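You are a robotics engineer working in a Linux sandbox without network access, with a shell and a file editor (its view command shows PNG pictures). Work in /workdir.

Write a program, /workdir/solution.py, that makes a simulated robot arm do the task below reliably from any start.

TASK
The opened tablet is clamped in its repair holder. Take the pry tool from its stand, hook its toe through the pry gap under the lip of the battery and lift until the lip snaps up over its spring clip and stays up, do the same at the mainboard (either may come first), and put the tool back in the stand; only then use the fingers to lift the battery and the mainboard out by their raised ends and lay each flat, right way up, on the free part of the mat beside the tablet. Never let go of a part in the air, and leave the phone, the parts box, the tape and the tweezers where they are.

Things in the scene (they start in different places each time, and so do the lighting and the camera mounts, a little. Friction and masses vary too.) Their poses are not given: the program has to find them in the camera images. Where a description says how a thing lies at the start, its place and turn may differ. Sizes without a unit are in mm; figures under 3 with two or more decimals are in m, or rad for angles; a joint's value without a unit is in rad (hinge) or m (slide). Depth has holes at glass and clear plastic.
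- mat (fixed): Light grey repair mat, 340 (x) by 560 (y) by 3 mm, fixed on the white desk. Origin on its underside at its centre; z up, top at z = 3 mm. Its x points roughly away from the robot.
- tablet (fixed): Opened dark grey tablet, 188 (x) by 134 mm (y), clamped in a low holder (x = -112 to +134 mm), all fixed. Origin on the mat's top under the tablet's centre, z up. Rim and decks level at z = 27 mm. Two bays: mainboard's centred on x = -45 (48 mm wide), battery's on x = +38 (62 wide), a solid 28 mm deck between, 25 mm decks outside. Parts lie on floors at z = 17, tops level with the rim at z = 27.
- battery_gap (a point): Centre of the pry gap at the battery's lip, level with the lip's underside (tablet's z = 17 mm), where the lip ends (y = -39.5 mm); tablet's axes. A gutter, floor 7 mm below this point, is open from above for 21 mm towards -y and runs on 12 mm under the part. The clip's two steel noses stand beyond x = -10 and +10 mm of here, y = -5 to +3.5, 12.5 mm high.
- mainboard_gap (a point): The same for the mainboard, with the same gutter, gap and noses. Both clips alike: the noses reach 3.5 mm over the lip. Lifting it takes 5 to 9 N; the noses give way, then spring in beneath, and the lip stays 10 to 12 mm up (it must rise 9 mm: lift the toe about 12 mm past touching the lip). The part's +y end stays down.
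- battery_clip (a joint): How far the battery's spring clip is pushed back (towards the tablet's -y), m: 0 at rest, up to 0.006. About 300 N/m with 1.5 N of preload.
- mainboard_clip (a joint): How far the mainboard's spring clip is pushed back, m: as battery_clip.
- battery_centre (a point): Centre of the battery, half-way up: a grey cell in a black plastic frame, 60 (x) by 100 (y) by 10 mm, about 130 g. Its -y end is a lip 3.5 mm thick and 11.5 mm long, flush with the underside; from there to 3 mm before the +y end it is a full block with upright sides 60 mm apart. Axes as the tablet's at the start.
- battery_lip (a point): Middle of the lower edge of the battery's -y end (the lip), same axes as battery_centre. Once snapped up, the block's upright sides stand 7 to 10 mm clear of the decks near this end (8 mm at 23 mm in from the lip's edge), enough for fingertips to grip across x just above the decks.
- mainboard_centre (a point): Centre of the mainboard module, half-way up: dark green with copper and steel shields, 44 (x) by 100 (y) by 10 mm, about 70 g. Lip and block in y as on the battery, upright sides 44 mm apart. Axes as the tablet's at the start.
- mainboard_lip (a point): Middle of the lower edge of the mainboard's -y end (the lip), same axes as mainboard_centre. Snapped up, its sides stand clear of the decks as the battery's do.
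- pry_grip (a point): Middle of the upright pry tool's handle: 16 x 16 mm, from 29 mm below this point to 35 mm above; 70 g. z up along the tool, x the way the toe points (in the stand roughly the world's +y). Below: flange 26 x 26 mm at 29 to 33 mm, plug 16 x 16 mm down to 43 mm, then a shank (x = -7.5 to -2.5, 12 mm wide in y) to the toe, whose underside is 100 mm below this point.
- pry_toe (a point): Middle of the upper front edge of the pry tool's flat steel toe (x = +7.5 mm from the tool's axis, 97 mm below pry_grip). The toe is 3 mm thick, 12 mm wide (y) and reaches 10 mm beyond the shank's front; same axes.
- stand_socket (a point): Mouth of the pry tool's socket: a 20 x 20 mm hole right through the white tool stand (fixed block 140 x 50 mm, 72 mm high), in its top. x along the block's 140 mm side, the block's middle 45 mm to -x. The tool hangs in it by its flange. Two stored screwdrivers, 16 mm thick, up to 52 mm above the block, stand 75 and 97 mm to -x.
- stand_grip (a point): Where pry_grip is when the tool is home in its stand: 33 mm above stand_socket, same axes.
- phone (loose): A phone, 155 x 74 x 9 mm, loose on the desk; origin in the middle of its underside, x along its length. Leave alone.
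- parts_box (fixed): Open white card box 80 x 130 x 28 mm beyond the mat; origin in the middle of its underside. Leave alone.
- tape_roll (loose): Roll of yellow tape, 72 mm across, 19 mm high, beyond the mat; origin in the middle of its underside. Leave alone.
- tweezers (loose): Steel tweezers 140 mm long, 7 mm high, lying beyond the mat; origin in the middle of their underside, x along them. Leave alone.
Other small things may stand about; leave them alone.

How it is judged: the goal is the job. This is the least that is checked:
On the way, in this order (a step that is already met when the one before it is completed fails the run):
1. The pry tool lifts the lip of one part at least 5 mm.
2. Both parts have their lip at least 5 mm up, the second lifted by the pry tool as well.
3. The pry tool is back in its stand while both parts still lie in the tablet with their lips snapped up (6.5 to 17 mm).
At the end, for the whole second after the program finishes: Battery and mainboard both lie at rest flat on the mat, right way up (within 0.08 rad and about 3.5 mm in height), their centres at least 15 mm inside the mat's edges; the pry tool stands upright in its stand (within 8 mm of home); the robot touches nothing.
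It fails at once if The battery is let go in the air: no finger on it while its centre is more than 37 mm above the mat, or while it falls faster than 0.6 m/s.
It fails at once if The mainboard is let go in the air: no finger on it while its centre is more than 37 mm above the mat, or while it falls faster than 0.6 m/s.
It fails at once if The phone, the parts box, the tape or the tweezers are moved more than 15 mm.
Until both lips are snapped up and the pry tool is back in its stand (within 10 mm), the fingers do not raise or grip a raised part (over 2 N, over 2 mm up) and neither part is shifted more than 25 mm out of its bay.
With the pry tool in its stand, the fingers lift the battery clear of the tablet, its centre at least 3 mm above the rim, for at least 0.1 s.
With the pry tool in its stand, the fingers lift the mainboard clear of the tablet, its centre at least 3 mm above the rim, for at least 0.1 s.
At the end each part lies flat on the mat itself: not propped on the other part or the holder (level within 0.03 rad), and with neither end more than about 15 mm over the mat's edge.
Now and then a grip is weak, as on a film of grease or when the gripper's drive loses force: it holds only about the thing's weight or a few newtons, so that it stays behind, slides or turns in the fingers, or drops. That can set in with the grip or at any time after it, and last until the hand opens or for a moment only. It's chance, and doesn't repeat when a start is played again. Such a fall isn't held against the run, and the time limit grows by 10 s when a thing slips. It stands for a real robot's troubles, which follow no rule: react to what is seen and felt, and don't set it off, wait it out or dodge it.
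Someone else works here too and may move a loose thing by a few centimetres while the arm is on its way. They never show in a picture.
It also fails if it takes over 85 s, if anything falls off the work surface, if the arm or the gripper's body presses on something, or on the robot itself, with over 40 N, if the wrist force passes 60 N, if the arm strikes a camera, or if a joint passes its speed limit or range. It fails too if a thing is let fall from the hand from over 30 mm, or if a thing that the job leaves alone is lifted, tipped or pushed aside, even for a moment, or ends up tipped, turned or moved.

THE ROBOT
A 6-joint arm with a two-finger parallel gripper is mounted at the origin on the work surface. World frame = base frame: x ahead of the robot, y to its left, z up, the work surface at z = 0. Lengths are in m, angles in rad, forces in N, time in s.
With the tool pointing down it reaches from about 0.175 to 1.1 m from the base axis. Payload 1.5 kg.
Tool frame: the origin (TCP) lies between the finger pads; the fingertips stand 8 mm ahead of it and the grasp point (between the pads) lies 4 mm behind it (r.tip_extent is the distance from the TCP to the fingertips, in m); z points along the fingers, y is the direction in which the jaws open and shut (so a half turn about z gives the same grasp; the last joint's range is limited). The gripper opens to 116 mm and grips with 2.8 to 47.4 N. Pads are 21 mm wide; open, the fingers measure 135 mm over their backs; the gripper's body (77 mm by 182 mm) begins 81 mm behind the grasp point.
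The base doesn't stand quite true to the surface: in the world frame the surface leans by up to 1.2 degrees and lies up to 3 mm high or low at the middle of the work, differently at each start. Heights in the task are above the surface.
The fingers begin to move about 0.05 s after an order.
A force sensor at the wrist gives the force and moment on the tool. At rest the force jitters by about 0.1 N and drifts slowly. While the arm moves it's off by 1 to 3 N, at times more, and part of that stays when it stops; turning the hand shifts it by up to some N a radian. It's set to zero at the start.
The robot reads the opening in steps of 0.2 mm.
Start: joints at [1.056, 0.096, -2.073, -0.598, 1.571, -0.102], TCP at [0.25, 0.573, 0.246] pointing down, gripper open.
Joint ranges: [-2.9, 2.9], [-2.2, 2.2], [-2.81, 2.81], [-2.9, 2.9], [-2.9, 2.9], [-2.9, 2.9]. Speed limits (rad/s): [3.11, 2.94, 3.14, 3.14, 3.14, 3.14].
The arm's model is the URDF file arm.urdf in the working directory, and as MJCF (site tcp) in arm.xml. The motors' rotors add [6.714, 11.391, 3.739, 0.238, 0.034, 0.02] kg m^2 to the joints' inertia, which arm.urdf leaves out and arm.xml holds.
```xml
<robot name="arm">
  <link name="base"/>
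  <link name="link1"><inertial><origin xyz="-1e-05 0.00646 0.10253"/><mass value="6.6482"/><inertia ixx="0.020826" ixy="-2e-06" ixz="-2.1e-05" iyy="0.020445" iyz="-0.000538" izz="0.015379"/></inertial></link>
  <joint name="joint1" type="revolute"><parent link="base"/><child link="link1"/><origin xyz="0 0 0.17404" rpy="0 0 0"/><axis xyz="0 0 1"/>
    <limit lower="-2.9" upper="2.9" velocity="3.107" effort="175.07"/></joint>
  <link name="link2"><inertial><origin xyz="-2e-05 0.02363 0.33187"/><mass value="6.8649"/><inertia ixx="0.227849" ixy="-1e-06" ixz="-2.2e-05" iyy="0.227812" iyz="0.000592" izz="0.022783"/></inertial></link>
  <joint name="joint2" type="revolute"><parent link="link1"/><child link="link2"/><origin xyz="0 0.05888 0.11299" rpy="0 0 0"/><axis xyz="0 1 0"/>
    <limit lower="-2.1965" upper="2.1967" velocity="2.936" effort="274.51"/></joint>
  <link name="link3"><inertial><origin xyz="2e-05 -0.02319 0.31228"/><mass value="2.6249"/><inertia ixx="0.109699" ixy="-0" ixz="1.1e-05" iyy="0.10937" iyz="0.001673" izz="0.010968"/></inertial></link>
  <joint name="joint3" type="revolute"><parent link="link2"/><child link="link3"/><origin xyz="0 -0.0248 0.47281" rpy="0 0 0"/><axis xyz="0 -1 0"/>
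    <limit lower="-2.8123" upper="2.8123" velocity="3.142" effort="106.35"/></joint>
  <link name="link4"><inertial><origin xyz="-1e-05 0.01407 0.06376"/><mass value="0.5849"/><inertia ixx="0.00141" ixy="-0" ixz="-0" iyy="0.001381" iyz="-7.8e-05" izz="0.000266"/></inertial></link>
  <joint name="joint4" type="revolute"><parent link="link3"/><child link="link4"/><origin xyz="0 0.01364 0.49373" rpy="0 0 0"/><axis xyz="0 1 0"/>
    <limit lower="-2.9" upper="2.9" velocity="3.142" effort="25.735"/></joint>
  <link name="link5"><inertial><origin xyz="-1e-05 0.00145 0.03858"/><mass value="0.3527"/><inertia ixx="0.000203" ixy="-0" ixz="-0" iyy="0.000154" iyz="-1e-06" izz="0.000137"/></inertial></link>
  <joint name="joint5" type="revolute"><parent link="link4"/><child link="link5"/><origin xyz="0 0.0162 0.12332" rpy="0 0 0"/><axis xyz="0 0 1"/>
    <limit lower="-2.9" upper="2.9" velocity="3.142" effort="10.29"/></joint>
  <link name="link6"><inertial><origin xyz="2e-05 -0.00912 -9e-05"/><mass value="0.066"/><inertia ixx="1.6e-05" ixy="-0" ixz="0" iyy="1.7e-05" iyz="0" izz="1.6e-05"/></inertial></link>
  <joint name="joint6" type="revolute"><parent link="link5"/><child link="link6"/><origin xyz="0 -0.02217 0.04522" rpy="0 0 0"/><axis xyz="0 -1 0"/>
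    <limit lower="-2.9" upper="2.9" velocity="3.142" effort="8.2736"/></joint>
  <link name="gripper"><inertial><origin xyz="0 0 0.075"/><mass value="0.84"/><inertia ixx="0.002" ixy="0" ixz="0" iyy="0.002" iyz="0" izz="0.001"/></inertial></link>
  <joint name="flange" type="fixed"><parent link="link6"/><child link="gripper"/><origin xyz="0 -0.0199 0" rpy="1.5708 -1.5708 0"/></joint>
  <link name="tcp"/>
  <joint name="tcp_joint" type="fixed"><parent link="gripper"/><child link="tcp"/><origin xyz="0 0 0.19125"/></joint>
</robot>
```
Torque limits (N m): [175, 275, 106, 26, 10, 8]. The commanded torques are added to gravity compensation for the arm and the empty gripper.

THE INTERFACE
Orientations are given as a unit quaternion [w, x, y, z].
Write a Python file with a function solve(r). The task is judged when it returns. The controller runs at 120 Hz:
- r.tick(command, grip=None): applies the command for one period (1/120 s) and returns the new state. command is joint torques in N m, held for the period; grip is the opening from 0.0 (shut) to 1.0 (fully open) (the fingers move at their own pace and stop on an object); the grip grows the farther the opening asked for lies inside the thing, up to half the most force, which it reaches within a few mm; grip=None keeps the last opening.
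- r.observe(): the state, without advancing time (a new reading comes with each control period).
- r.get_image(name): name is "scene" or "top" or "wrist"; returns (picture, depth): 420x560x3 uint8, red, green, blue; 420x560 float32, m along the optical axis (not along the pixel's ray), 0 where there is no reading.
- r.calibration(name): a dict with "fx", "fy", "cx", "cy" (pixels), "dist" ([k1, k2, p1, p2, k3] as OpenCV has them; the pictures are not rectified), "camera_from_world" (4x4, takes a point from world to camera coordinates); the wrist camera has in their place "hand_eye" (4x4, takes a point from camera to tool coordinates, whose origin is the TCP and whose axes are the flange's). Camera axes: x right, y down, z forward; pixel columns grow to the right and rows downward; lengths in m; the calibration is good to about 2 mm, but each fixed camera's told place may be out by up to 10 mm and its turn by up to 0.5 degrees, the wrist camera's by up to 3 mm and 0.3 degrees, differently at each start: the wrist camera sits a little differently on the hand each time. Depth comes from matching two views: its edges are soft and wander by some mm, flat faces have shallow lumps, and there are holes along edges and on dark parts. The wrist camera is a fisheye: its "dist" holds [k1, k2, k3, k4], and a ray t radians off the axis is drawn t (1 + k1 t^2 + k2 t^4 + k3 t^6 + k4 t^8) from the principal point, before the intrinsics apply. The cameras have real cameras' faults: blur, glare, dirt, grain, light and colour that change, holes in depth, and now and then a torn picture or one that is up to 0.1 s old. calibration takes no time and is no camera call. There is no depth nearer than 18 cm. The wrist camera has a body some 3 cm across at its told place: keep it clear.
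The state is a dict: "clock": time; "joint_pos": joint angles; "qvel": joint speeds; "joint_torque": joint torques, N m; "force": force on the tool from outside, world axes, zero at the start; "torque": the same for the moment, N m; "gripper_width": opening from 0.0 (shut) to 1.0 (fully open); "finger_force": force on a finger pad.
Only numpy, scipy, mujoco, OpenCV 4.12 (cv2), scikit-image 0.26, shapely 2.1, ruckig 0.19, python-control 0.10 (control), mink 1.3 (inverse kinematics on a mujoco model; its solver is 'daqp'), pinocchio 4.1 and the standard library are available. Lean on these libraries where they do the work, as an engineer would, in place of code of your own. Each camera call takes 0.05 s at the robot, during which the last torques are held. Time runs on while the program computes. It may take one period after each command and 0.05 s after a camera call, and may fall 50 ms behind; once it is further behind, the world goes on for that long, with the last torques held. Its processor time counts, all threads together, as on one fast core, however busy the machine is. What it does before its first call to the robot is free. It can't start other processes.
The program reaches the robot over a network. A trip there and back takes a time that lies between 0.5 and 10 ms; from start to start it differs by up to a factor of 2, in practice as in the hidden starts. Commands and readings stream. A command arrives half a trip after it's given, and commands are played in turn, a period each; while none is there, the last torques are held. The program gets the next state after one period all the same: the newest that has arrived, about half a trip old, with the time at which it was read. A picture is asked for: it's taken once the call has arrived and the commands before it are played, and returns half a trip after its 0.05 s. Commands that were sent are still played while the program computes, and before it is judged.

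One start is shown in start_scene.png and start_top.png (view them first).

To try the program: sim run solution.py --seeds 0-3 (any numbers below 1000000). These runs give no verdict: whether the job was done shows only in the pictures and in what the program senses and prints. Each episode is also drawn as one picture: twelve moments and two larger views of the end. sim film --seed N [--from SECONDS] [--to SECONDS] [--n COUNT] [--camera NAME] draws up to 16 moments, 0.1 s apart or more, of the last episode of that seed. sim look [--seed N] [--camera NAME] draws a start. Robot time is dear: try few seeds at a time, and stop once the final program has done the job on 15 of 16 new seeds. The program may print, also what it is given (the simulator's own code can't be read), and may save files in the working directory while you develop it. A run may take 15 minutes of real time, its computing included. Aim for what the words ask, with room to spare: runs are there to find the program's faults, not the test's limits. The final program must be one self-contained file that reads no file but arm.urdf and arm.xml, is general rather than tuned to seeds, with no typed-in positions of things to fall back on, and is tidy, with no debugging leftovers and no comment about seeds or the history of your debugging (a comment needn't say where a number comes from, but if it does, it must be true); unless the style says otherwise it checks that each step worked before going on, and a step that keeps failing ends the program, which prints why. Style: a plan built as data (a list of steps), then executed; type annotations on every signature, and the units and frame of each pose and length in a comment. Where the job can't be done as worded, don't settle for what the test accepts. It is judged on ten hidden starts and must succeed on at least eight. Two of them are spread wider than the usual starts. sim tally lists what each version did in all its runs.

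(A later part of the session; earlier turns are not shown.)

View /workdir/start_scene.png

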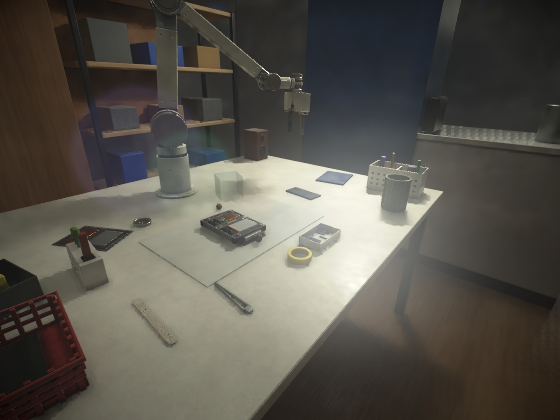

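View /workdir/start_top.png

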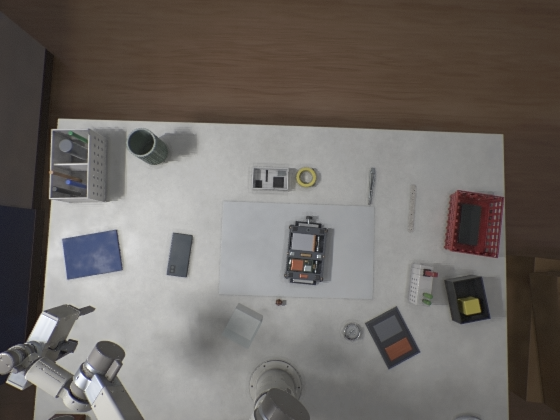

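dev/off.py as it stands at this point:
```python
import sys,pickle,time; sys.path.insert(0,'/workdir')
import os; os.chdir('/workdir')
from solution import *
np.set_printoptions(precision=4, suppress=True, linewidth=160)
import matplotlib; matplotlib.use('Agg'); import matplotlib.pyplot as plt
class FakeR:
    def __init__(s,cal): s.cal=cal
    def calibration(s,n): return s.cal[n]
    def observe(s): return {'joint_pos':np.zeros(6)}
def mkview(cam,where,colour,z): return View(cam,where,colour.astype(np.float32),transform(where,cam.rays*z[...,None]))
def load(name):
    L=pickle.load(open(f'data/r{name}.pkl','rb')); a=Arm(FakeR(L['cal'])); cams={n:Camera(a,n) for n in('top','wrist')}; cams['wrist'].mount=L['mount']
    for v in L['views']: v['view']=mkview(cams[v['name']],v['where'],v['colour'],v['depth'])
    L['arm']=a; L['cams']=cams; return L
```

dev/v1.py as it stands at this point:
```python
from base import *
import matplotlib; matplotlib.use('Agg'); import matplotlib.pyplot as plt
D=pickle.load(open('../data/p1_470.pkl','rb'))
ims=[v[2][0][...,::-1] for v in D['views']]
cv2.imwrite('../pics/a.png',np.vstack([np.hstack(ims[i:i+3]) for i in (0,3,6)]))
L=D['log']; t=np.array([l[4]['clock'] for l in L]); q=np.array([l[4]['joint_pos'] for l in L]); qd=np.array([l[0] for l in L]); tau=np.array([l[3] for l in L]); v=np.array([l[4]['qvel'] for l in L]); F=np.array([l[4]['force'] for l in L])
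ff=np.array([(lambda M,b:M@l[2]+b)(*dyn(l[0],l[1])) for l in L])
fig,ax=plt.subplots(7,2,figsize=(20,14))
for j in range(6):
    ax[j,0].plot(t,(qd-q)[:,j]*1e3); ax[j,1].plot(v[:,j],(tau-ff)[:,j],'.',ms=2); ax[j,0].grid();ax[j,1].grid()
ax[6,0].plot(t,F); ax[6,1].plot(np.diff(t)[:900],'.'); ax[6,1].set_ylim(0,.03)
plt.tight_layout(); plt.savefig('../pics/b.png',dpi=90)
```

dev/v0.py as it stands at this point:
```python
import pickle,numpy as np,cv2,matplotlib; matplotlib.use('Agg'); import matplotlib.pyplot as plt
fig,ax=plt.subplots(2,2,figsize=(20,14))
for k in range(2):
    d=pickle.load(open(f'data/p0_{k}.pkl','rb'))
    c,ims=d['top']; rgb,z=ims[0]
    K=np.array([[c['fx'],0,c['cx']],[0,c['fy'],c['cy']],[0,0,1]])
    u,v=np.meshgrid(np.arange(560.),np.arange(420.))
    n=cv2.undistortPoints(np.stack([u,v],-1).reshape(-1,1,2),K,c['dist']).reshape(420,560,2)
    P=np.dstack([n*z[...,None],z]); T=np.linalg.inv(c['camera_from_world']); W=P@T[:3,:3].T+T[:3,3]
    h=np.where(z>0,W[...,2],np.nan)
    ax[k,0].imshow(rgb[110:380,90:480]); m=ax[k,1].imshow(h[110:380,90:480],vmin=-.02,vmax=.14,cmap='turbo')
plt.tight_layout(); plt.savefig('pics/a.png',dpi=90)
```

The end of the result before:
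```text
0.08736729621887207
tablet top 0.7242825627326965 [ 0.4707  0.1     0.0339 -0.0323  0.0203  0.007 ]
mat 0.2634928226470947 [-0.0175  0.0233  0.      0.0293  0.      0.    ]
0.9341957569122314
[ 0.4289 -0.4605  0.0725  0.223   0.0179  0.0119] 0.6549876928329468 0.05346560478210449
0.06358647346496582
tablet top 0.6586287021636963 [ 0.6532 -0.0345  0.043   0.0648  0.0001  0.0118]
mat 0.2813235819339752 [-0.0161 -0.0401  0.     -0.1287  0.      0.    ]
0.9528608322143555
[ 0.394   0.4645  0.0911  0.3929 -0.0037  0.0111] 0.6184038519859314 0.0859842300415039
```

```bash
cd /workdir; cat > dev/go.sh <<'E'
cd /workdir; cat solution.py dev/rec.py > dev/run.py; sim run dev/run.py --seeds $1
E
bash dev/go.sh 1
```

```text
seed 1: ran (45.53 s, 1.11 s of it while the program computed)
  peaks (forces smoothed over 0.04 s; joint_speed as a share of its limit): {'wrist_N': 24.36, 'joint_speed': 0.76}
  printed:
    0.0 <function survey at 0x7f2e21978720>
    tablet top 0.7241604924201965 [ 0.4707  0.1     0.0341 -0.0323  0.0188  0.0069]
    mat 0.26560747623443604 [-0.0176  0.0232  0.      0.0286  0.      0.    ]
    0.45 <function measure_tablet at 0x7f2e21978e00>
    tablet 0.5952282547950745 [ 0.4752  0.0861  0.031  -0.0355  0.018  -0.0037]
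    tablet 0.5958806276321411 [ 0.4774  0.0885  0.0309 -0.0336  0.0158  0.0002]
    half [-0.001  -0.0012  0.     -0.001   0.0011 -0.0019]
    5.775 <function measure_stand at 0x7f2e21979080>
    stand top 0.6751396656036377 [ 0.4294 -0.4596  0.0727  0.2067  0.0166  0.0111]
    stand 0.6188371777534485 [ 0.4797 -0.4688  0.0735  0.2047  0.0168  0.0023] 0.9639587998390198 [-0.0006  0.    ]
    stand 0.6190794706344604 [ 0.478  -0.4692  0.0734  0.1981  0.0168  0.0022] 0.9735555648803711 [ 0.0011 -0.0001]
    10.0667 <function take_tool at 0x7f2e21979120>
    gap 0.015933252887433202 23.701592087745667
    14.4333 functools.partial(<function pry at 0x7f2e219791c0>, Part(name='battery', bay_x=0.038, width=0.06, marks=((-30, 30, -50, 50, 0.45, 0), (-29.5, 29.5, -32.5, 43.5, 1.0, 0), (-29.5, 29.5, -38.5, -32.5, 0.82, 0.3))))
    floor [ 0.0382 -0.0501  0.01  ]
    in True [ 0.0381 -0.0441  0.0121]
    raised [ 0.038   0.0105  0.0271  0.      0.0011 -0.0014]
    24.1 functools.partial(<function pry at 0x7f2e219791c0>, Part(name='mainboard', bay_x=-0.045, width=0.044, marks=((-22, 22, -50, 50, 0.5, 0), (-19.5, 19.5, -4, 36, 0.75, 0.3), (-19, 2, -34, -10, 0.88, 0), (13.5, 19, -19.5, -9, 0.82, 0.22), (0, 18.5, 39, 45.5, 0.95, 0))))
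    floor [-0.0447 -0.0498  0.01  ]
    in True [-0.045  -0.0441  0.012 ]
    raised [-0.045   0.0105  0.0274 -0.     -0.0021 -0.001 ]
    31.7417 <function stow_tool at 0x7f2e21979260>
    stow [ 0.0003  0.0001 -0.0001]
    39.9583 functools.partial(<function lay_out at 0x7f2e21979300>, Part(name='battery', bay_x=0.038, width=0.06, marks=((-30, 30, -50, 50, 0.45, 0), (-29.5, 29.5, -32.5, 43.5, 1.0, 0), (-29.5, 29.5, -38.5, -32.5, 0.82, 0.3))))
    deck 0.028065651002819166
    Traceback (most recent call last):
      File "/workdir/dev/run.py", line 675, in solve
        try: _solve(r)
             ~~~~~~^^^
      File "/workdir/dev/run.py", line 659, in solve
        step(job)
        ~~~~^^^^^
      File "/workdir/dev/run.py", line 637, in lay_out
        arm.shift(tablet, (0, 0, 0.001), PROBE)
        ~~~~~~~~~^^^^^^^^^^^^^^^^^^^^^^^^^^^^^^
      File "/workdir/dev/run.py", line 230, in shift
        return self.move(target, pace, push, until)
               ~~~~~~~~~^^^^^^^^^^^^^^^^^^^^^^^^^^^
      File "/workdir/dev/run.py", line 222, in move
        require(not crashed, "the hand ran into something")
        ~~~~~~~^^^^^^^^^^^^^^^^^^^^^^^^^^^^^^^^^^^^^^^^^^^^
      File "/workdir/dev/run.py", line 34, in require
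        raise StepFailed(complaint)
    program.StepFailed: the hand ran into something
    LOG 35582 [10.4525 13.0363  7.283   1.7409  0.6329  0.5035]
seed 1 drawn, picture: /workdir/pics/film_4_1.png
1 run
```

```bash
cd /workdir; cat > dev/pl.py <<'E'
from off import *
L=load(sys.argv[1]); T=L['ticks']; t0,t1=map(float,sys.argv[2:4]); T=T[(T[:,0]>t0)&(T[:,0]<t1)]; a=L['arm']; tab=L['job']['tablet']; t=T[:,0]
P=np.array([seen_from(tab,a.forward(q))[:3]@[0,0,.094,1] for q in T[:,1:7]])*1e3; G=np.array([seen_from(tab,a.forward(q))[:3]@[0,0,.094,1] for q in T[:,7:13]])*1e3
fig,ax=plt.subplots(6,1,figsize=(20,13),sharex=True)
ax[0].plot(t,P[:,1],t,G[:,1]); ax[1].plot(t,P[:,2],t,G[:,2]); ax[2].plot(t,P-G); ax[2].set_ylim(-2,2); ax[3].plot(t,T[:,19:22]@tab[:3,:3]); ax[4].plot(t,T[:,22:25]@tab[:3,:3]); ax[5].plot(t,T[:,25]*1e3,t,T[:,26])
for x,n in zip(ax,'y z err F M gap'.split()): x.grid(); x.set_ylabel(n)
plt.tight_layout(); plt.savefig('pics/b.png',dpi=85)
E
cat > dev/vw.py <<'E'
from off import *
L=load(sys.argv[1]); V=[v for v in L['views'] if v['name']=='wrist']; print([(i,v['by'],round(v['t'],1)) for i,v in enumerate(V)])
idx=[int(i) for i in sys.argv[2].split(',')]; x0,x1,y0,y1,s=map(int,sys.argv[3].split(',')) if len(sys.argv)>3 else (180,340,170,300,4)
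ims=[cv2.resize(np.clip(V[i]['colour'][y0:y1,x0:x1,::-1]*(230/np.percentile(V[i]['colour'][100:280,150:400],97)),0,255).astype(np.uint8),None,fx=s,fy=s,interpolation=cv2.INTER_CUBIC) for i in idx]
while len(ims)%3: ims.append(ims[0]*0)
cv2.imwrite('pics/a.png',np.vstack([np.hstack(ims[i:i+3]) for i in range(0,len(ims),3)]))
E
python dev/pl.py 35582 16 25; python dev/vw.py 35582 4,5,6,7,9,11
```

View /workdir/pics/b.png

View /workdir/pics/a.png

View /workdir/pics/film_4_1.png

```text
[(0, 'measure_tablet', 3.4), (1, 'measure_tablet', 5.8), (2, 'measure_stand', 9.3), (3, 'measure_stand', 10.1), (4, 'take_tool', 14.4), (5, 'pry', 17.7), (6, 'pry', 24.1), (7, 'pry', 25.2), (8, 'pry', 31.7), (9, 'stow_tool', 35.5), (10, 'stow_tool', 40.0), (11, 'lay_out', 42.5)]
```

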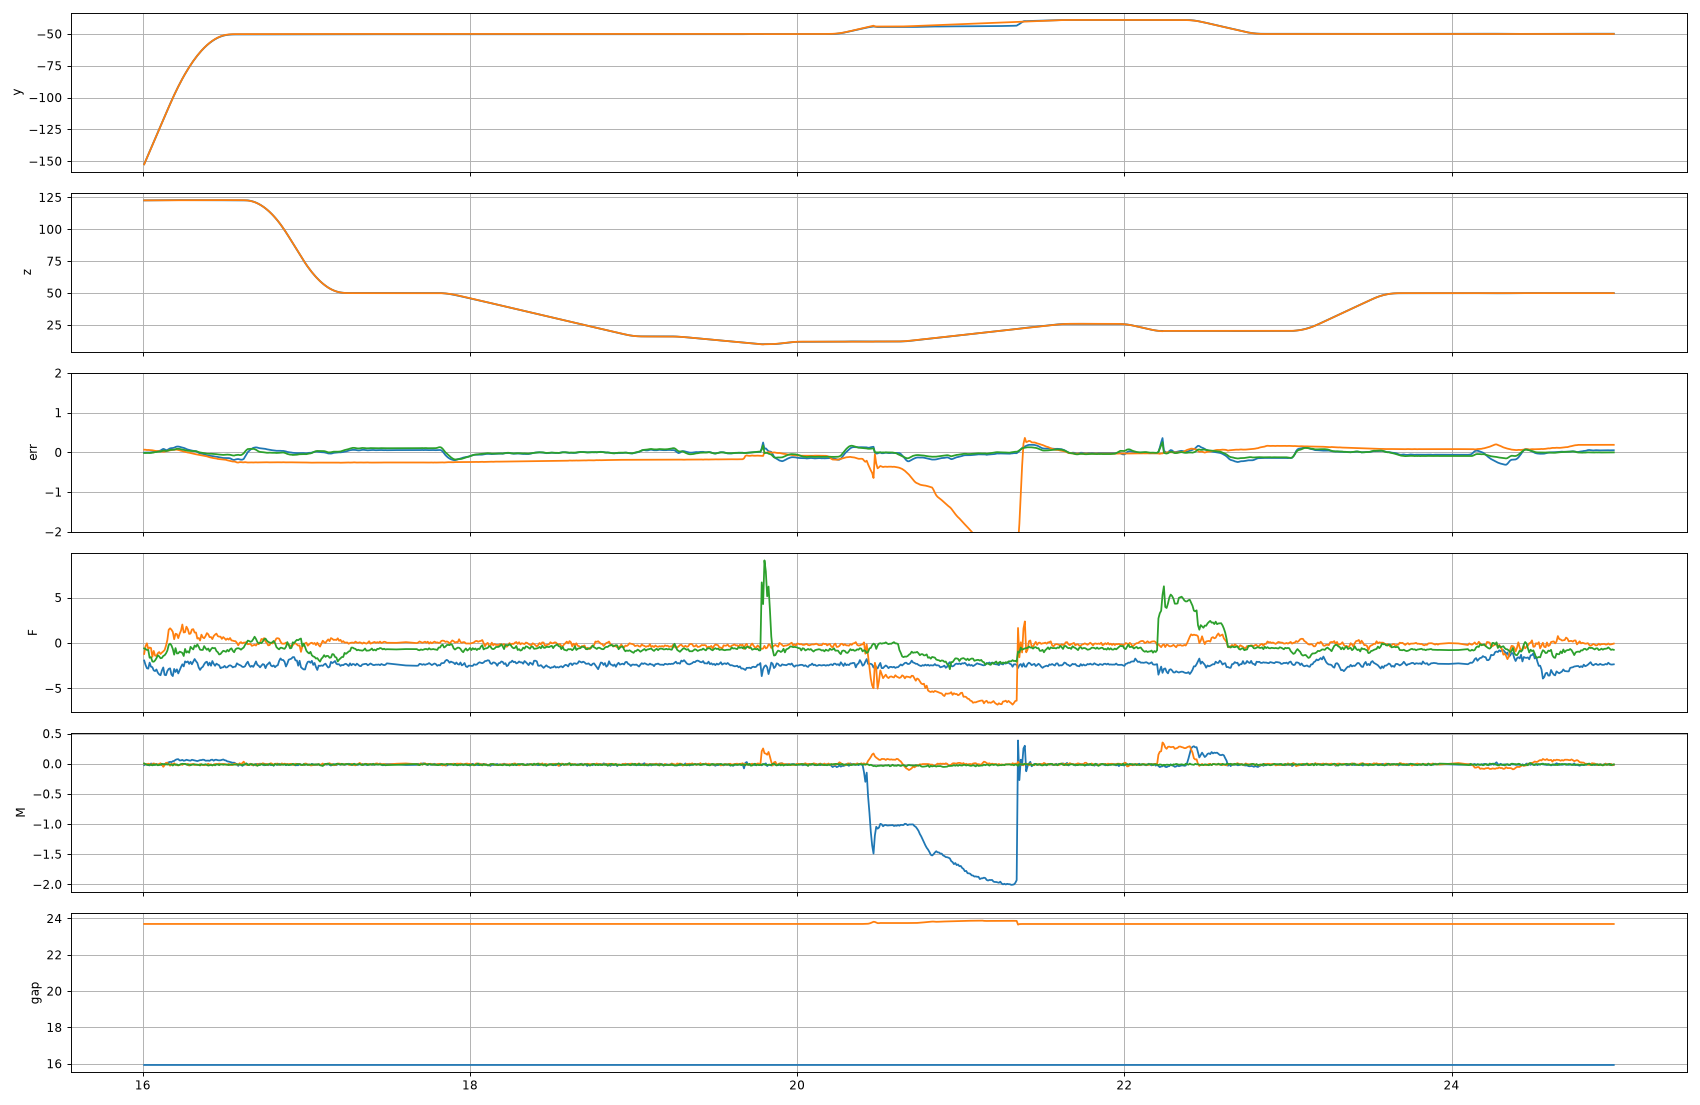

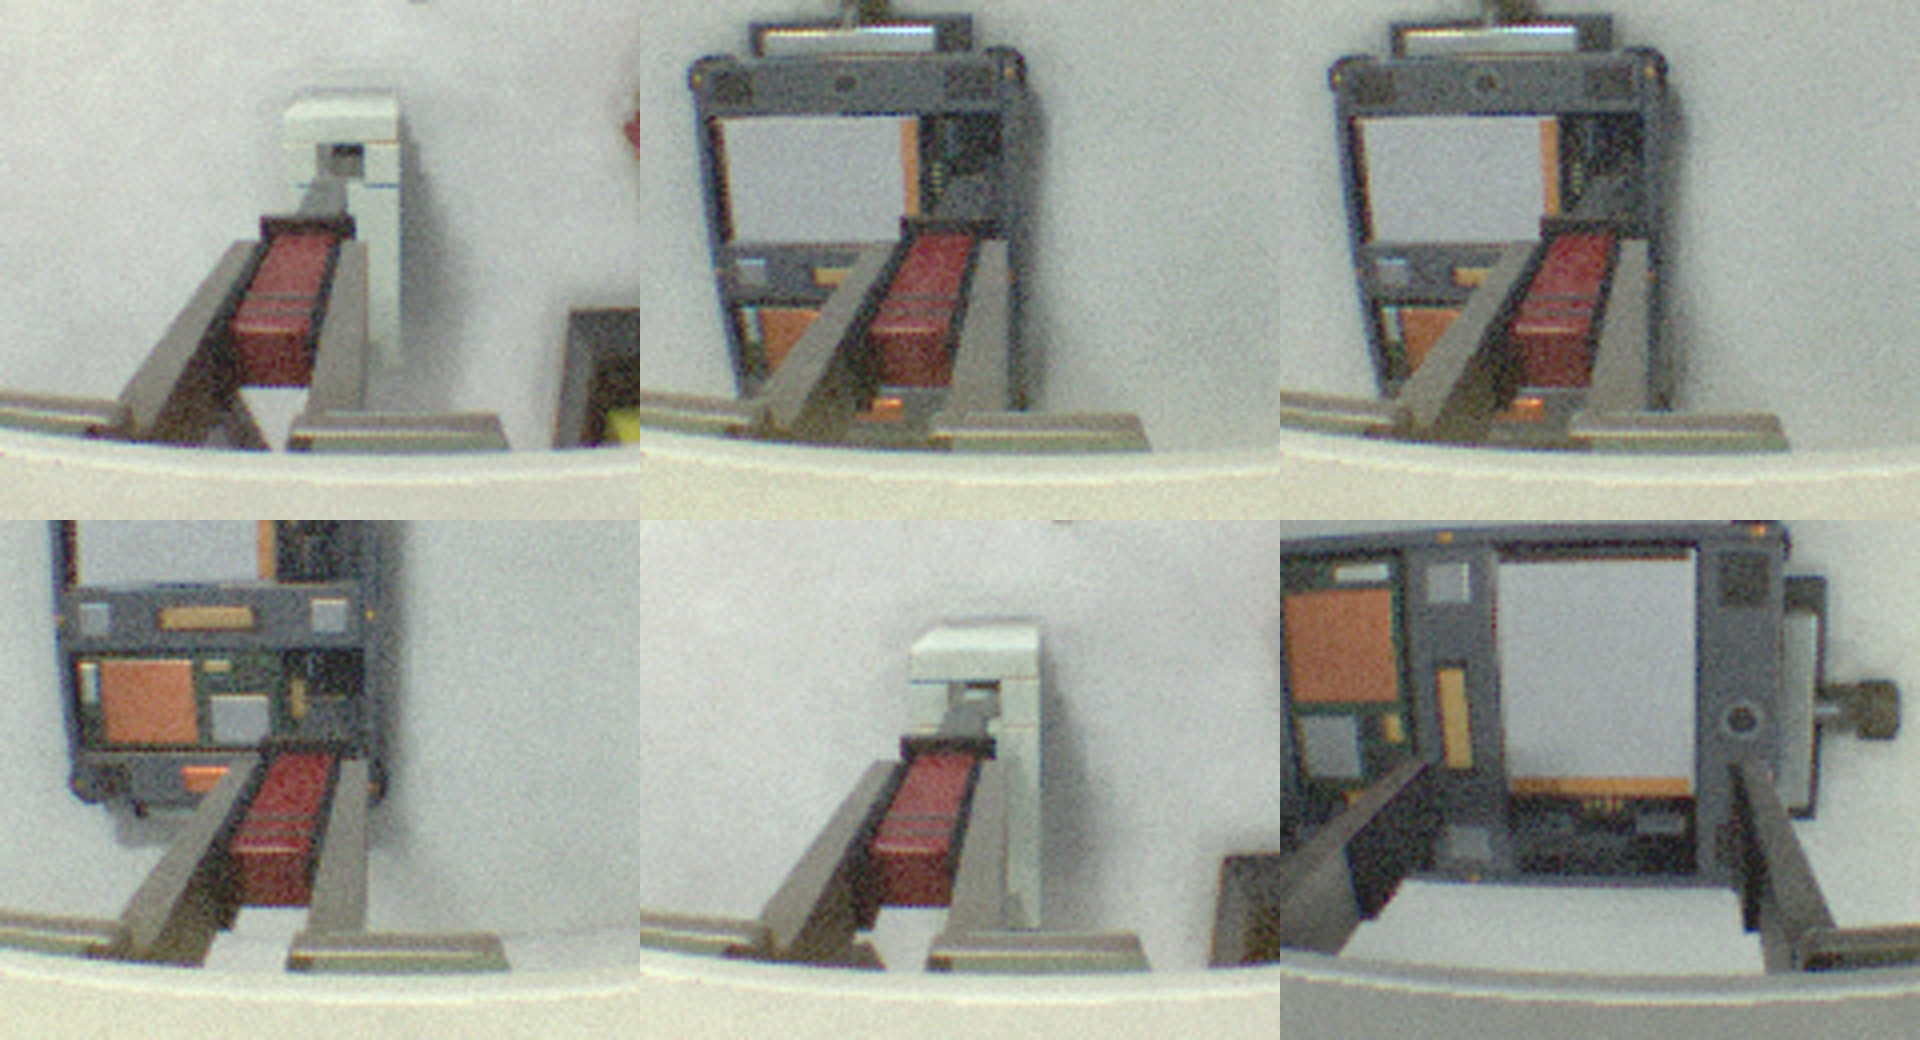

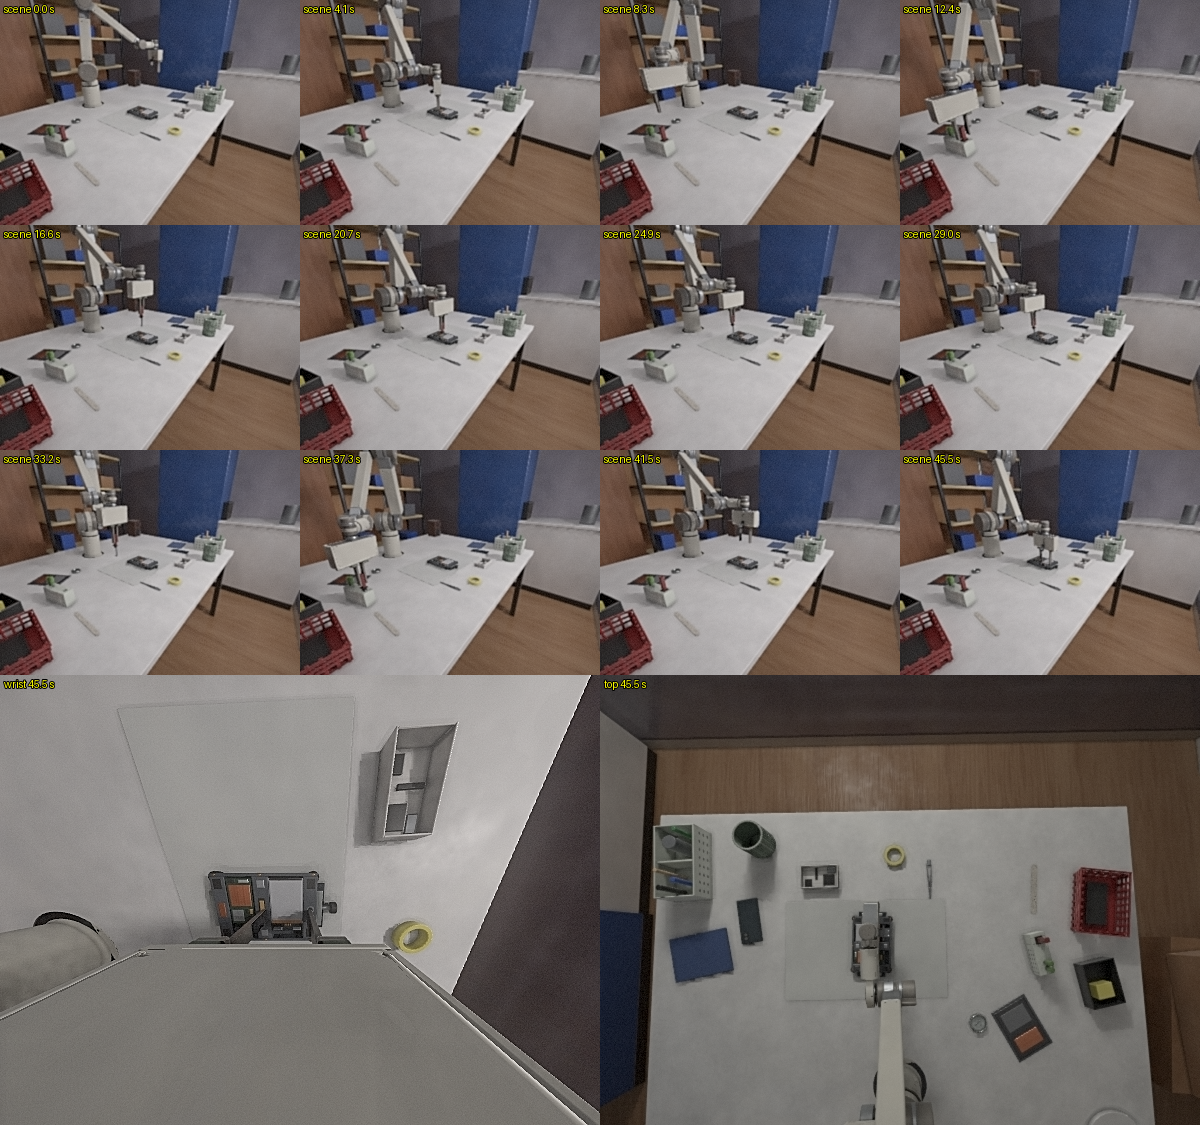

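```bash
cd /workdir; sim film --seed 1 --from 14 --to 16.5 --n 4 --camera wrist; cat > dev/t2.py <<'E'
from off import *
L=load('35582'); V=[v for v in L['views'] if v['name']=='wrist']
fig,ax=plt.subplots(1,4,figsize=(18,13))
for k,i in enumerate((4,9)):
    v=V[i]; tool=v['hand']@np.linalg.inv(HAND_ON_TOOL); pl=tool@pose(0,-.006,-.04,roll=np.pi/2)
    c,h=v['view'].rectify(pl,(.03,.11),.0003); ax[2*k].imshow(np.clip(c/np.percentile(c,98),0,1),origin='lower',extent=[-30,30,-150,70]); ax[2*k+1].imshow(h*1e3,origin='lower',extent=[-30,30,-150,70],vmin=-15,vmax=15,cmap='turbo')
plt.tight_layout(); plt.savefig('pics/a.png',dpi=80)
E
python dev/t2.py; ls -t pics | head -3
```

View /workdir/pics/a.png

```text
picture: /workdir/pics/part_0_1.png
a.png
part_0_1.png
b.png
```

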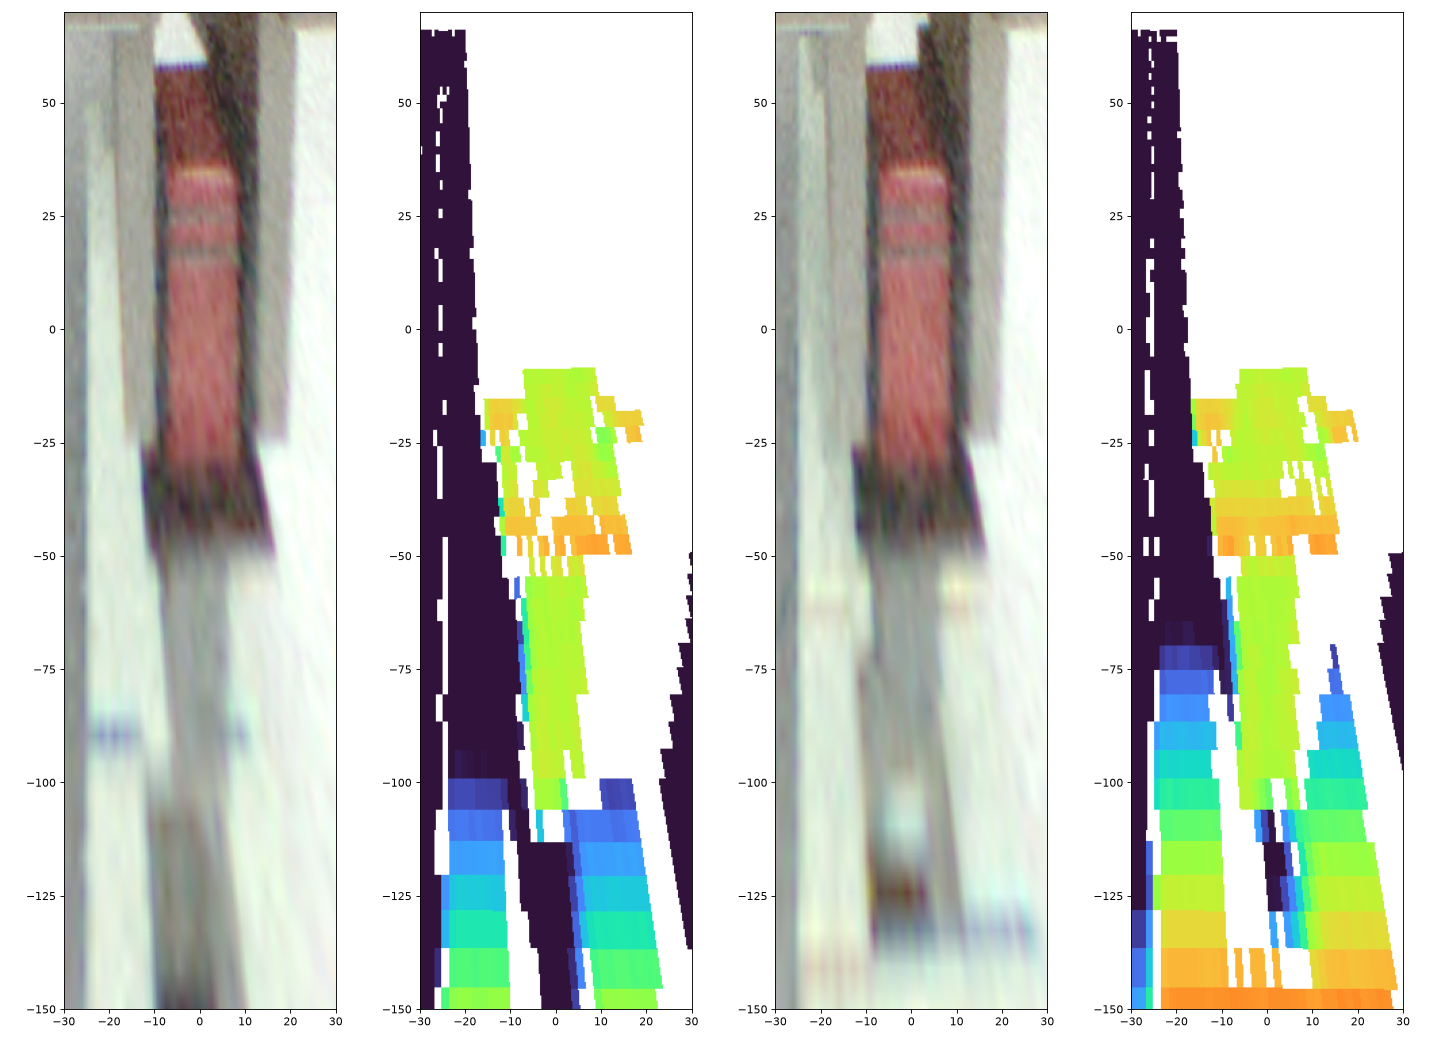

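View /workdir/pics/part_0_1.png

```bash
cd /workdir; sim film --seed 1 --from 14.3 --to 14.4 --n 1 --camera scene; sim film --seed 1 --from 16.6 --to 16.7 --n 1 --camera scene; python -c "
import cv2,glob
for f in sorted(glob.glob('pics/part*')): print(f,cv2.imread(f).shape)"
```

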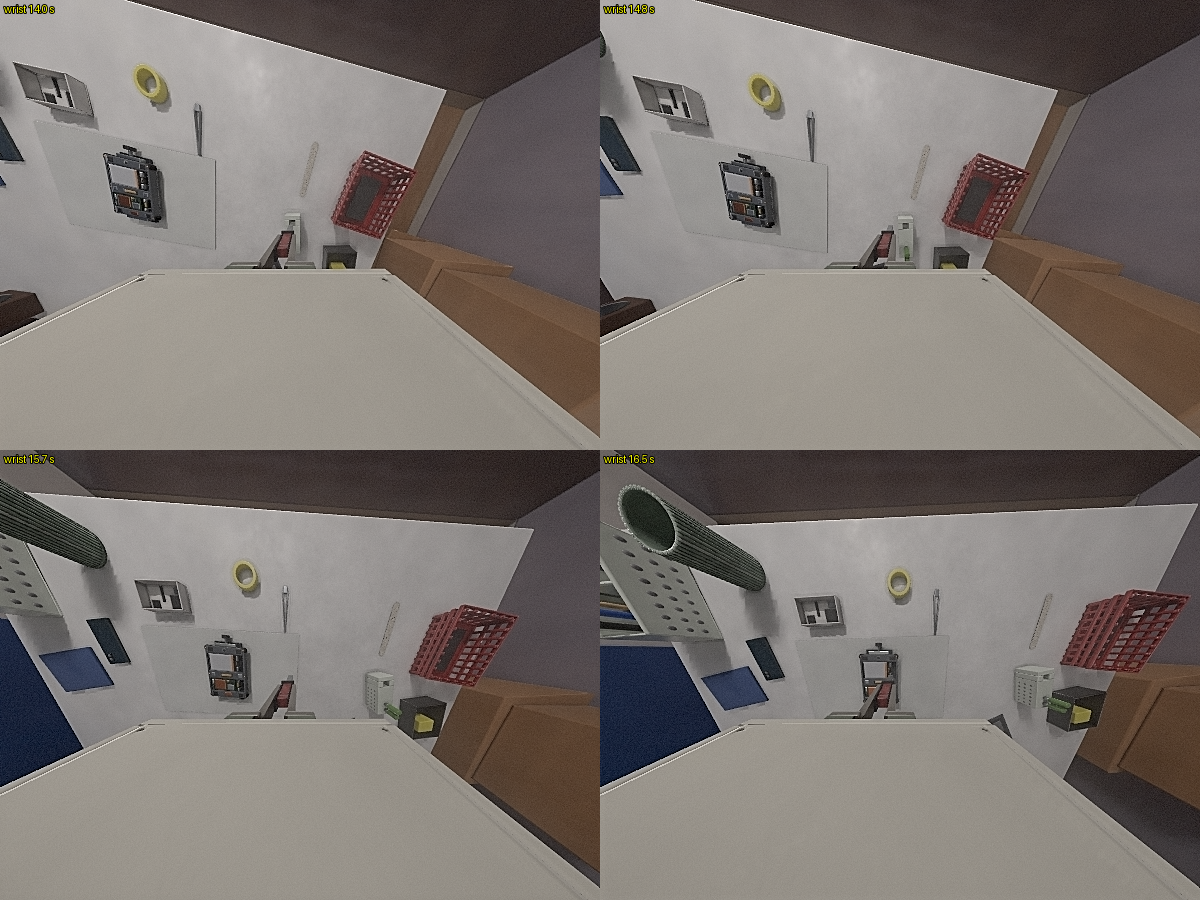

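```text
picture: /workdir/pics/part_1_1.png
picture: /workdir/pics/part_2_1.png
pics/part_0_1.png (900, 1200, 3)
pics/part_1_1.png (450, 1200, 3)
pics/part_2_1.png (450, 1200, 3)
```

```bash
cd /workdir; python -c "
import cv2,numpy as np
a=cv2.imread('pics/part_1_1.png'); b=cv2.imread('pics/part_2_1.png'); c=cv2.imread('pics/part_0_1.png')
f=lambda m:cv2.resize(m,None,fx=6,fy=6,interpolation=cv2.INTER_CUBIC)
cv2.imwrite('pics/a.png',np.hstack([f(a[170:320,50:150]),f(b[90:240,240:340]),f(c[600:750,240:340])]))"
```

View /workdir/pics/a.png

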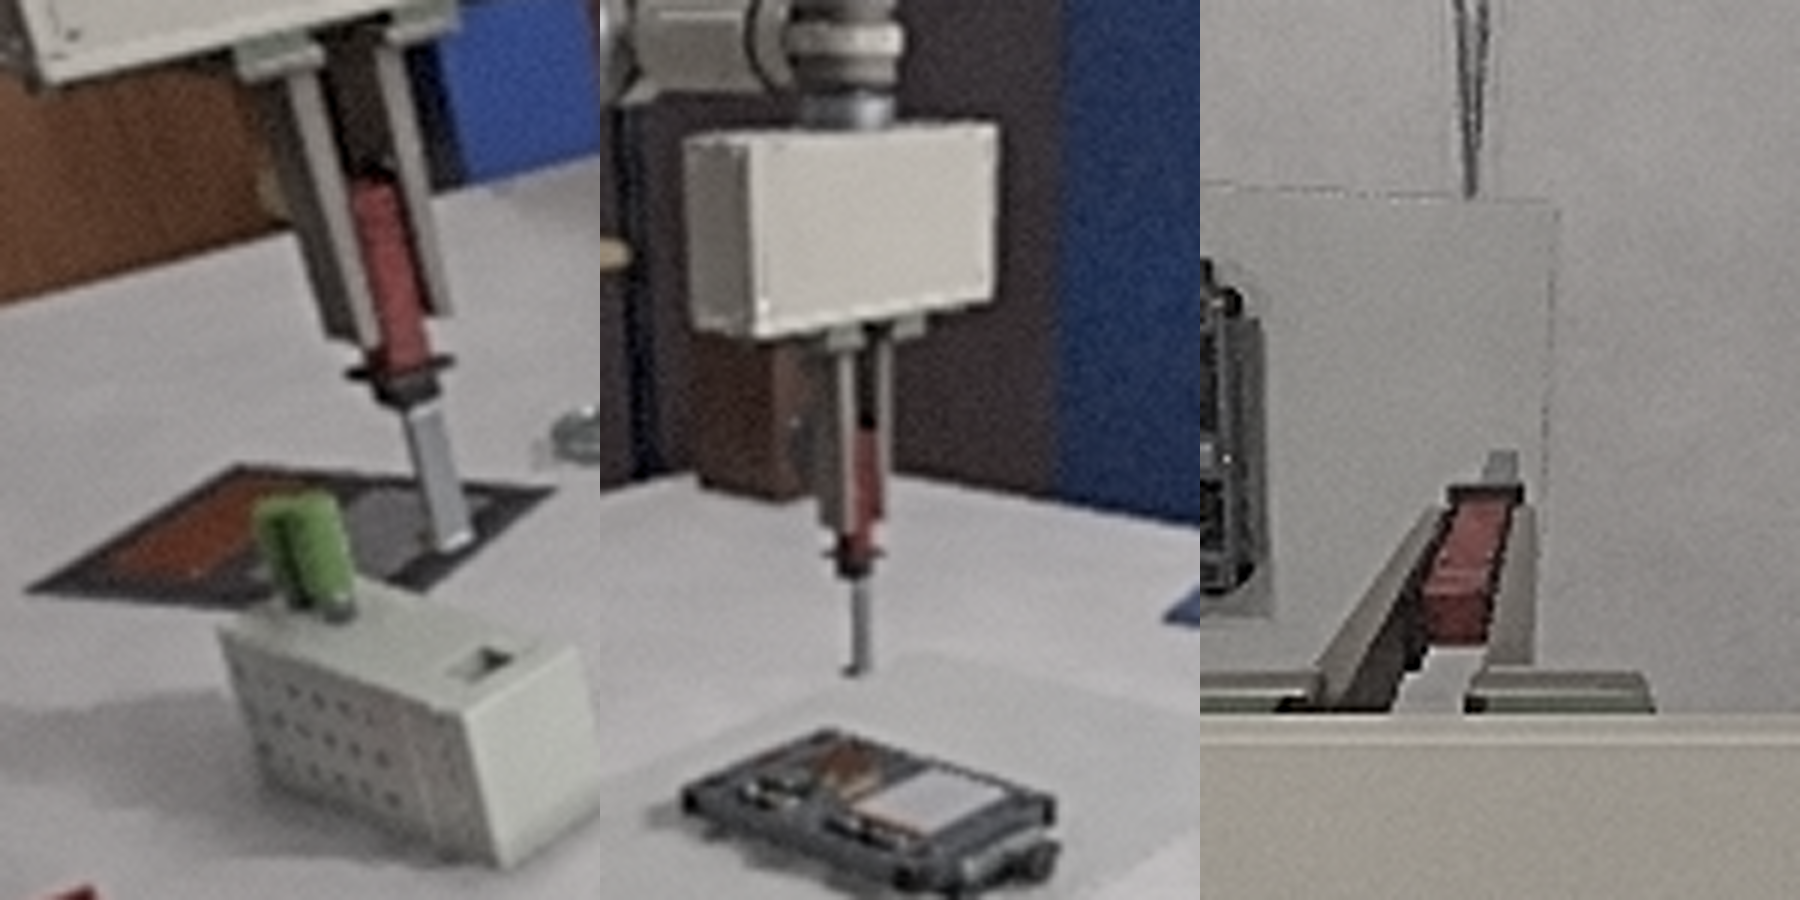

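```bash
cd /workdir; cat > dev/t3.py <<'E'
from off import *
L=load('35582'); T=L['ticks']; a=L['arm']; tab=L['job']['tablet']
for r in T[-42:]: print(round(r[0],3),(seen_from(tab,a.forward(r[1:7]))[2,3]*1e3-8).round(3),(seen_from(tab,a.forward(r[7:13]))[2,3]*1e3-8).round(3),r[19:22].round(1),r[13:19].round(1))
V=[v for v in L['views'] if v['name']=='wrist']
fig,ax=plt.subplots(2,6,figsize=(20,10))
for k,i in enumerate((4,5,6,7,8,9)):
    v=V[i]; P=transform(np.linalg.inv(v['hand']),v['view'].points.reshape(-1,3))*1e3; P=P[(abs(P[:,0])<25)&(abs(P[:,1])<15)&(P[:,2]<110)]
    ax[0,k].scatter(P[:,0],-P[:,2],c=P[:,1],s=8); ax[1,k].scatter(P[:,1],-P[:,2],c=P[:,0],s=8); ax[0,k].grid(); ax[1,k].grid(); ax[0,k].set_xlim(-15,20)
plt.tight_layout(); plt.savefig('pics/a.png',dpi=80)
E
python dev/t3.py
```

View /workdir/pics/a.png

```text
43.883 31.778 31.77 [ 0.6  0.5 -0. ] [ 9.2 19.  -7.  -1.9  0.6 -0.3]
43.892 31.714 31.704 [0.8 0.3 0.2] [ 8.2 20.  -6.2 -1.9  0.6 -0.3]
43.9 31.644 31.63 [0.7 0.3 0.1] [ 8.3 18.1 -7.2 -1.8  0.6 -0.3]
43.908 31.557 31.549 [0.7 0.3 0.2] [ 9.  18.3 -7.2 -1.7  0.6 -0.3]
43.917 31.465 31.463 [0.6 0.3 0.2] [ 8.7 17.7 -7.  -1.7  0.6 -0.3]
43.925 31.367 31.372 [0.4 0.4 0.3] [ 8.8 16.1 -6.3 -1.7  0.6 -0.3]
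43.933 31.273 31.277 [0.4 0.4 0.1] [ 8.4 15.7 -6.5 -1.7  0.6 -0.3]
43.942 31.18 31.179 [0.4 0.5 0.3] [ 8.3 15.5 -6.4 -1.7  0.6 -0.3]
43.95 31.086 31.08 [0.9 0.4 0.2] [ 8.7 14.6 -6.6 -1.7  0.6 -0.3]
43.958 30.991 30.98 [0.6 0.7 0.3] [ 8.5 14.6 -5.9 -1.7  0.6 -0.3]
43.967 30.895 30.88 [0.6 0.7 0.3] [ 8.6 14.7 -6.4 -1.7  0.6 -0.3]
43.975 30.801 30.78 [0.6 0.5 0.1] [ 8.4 15.  -6.1 -1.7  0.6 -0.3]
43.983 30.711 30.68 [0.6 0.7 0.2] [ 8.9 15.5 -6.1 -1.7  0.6 -0.3]
43.992 30.616 30.58 [0.5 0.7 0.4] [ 8.2 16.2 -6.1 -1.7  0.6 -0.3]
44.0 30.52 30.48 [0.5 0.5 0.3] [ 8.6 15.  -6.2 -1.7  0.6 -0.3]
44.008 30.422 30.38 [0.6 0.5 0.3] [ 8.9 14.7 -6.2 -1.7  0.6 -0.3]
44.017 30.32 30.28 [0.5 0.7 0.3] [ 8.5 15.5 -6.  -1.7  0.6 -0.3]
44.025 30.224 30.18 [0.6 0.7 0.3] [ 8.6 14.9 -5.8 -1.8  0.6 -0.3]
44.033 30.13 30.08 [0.4 0.7 0.2] [ 9.  16.  -6.1 -1.7  0.6 -0.3]
44.042 30.036 29.98 [0.4 0.9 0.3] [ 8.3 16.1 -6.2 -1.7  0.6 -0.3]
44.05 29.936 29.88 [0.5 0.7 0.4] [ 8.6 15.8 -6.1 -1.7  0.6 -0.3]
44.058 29.834 29.78 [0.6 0.5 0.3] [ 8.6 15.9 -5.9 -1.7  0.6 -0.3]
44.067 29.73 29.68 [0.5 0.6 0.3] [ 8.6 15.4 -5.7 -1.7  0.6 -0.3]
44.075 29.626 29.58 [0.5 0.4 0.3] [ 8.9 15.4 -5.7 -1.7  0.6 -0.3]
44.083 29.527 29.48 [0.6 0.4 0.3] [ 8.5 16.6 -5.9 -1.7  0.6 -0.3]
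44.092 29.423 29.38 [0.6 0.5 0.3] [ 8.3 15.6 -5.5 -1.7  0.6 -0.3]
44.1 29.318 29.28 [0.6 0.4 0.3] [ 8.3 15.  -6.  -1.8  0.6 -0.3]
44.108 29.213 29.18 [0.6 0.6 0.3] [ 8.6 14.5 -5.7 -1.7  0.6 -0.3]
44.117 29.107 29.08 [0.5 0.6 0.3] [ 8.6 16.  -5.6 -1.7  0.6 -0.3]
44.125 29.005 28.98 [0.6 0.6 0.2] [ 7.8 14.9 -5.1 -1.7  0.6 -0.3]
44.133 28.906 28.88 [0.6 0.7 0.2] [ 8.3 14.8 -5.  -1.7  0.6 -0.3]
44.142 28.802 28.78 [0.7 0.6 0.2] [ 8.9 15.4 -5.3 -1.7  0.6 -0.3]
44.15 28.7 28.68 [0.7 0.8 0.2] [ 7.9 15.3 -5.7 -1.7  0.6 -0.3]
44.158 28.598 28.58 [0.8 0.5 0.3] [ 8.2 14.9 -5.4 -1.8  0.6 -0.3]
44.167 28.494 28.48 [0.7 0.7 0.3] [ 8.9 15.3 -4.8 -1.7  0.6 -0.3]
44.175 28.395 28.38 [0.6 0.6 0.3] [ 8.3 14.3 -4.8 -1.8  0.6 -0.3]
44.183 28.299 28.28 [0.7 0.7 0.2] [ 8.6 15.  -4.6 -1.8  0.6 -0.3]
44.192 28.203 28.18 [0.7 0.6 0.3] [ 8.9 15.3 -4.3 -1.7  0.6 -0.3]
44.2 28.11 28.08 [0.8 0.7 0.4] [ 7.8 15.8 -5.1 -1.7  0.6 -0.3]
44.208 28.066 27.98 [-10.9   0.4  21.9] [ 8.4 17.2 -5.2 -1.7  0.6 -0.3]
44.217 28.06 28.066 [-12.3  -0.   25.8] [  0.3 -25.9   0.1   1.3   0.    0. ]
44.225 28.066 28.068 [-10.7   0.   19.8] [-0.7 -3.9  0.9  0.7  0.  -0. ]
```

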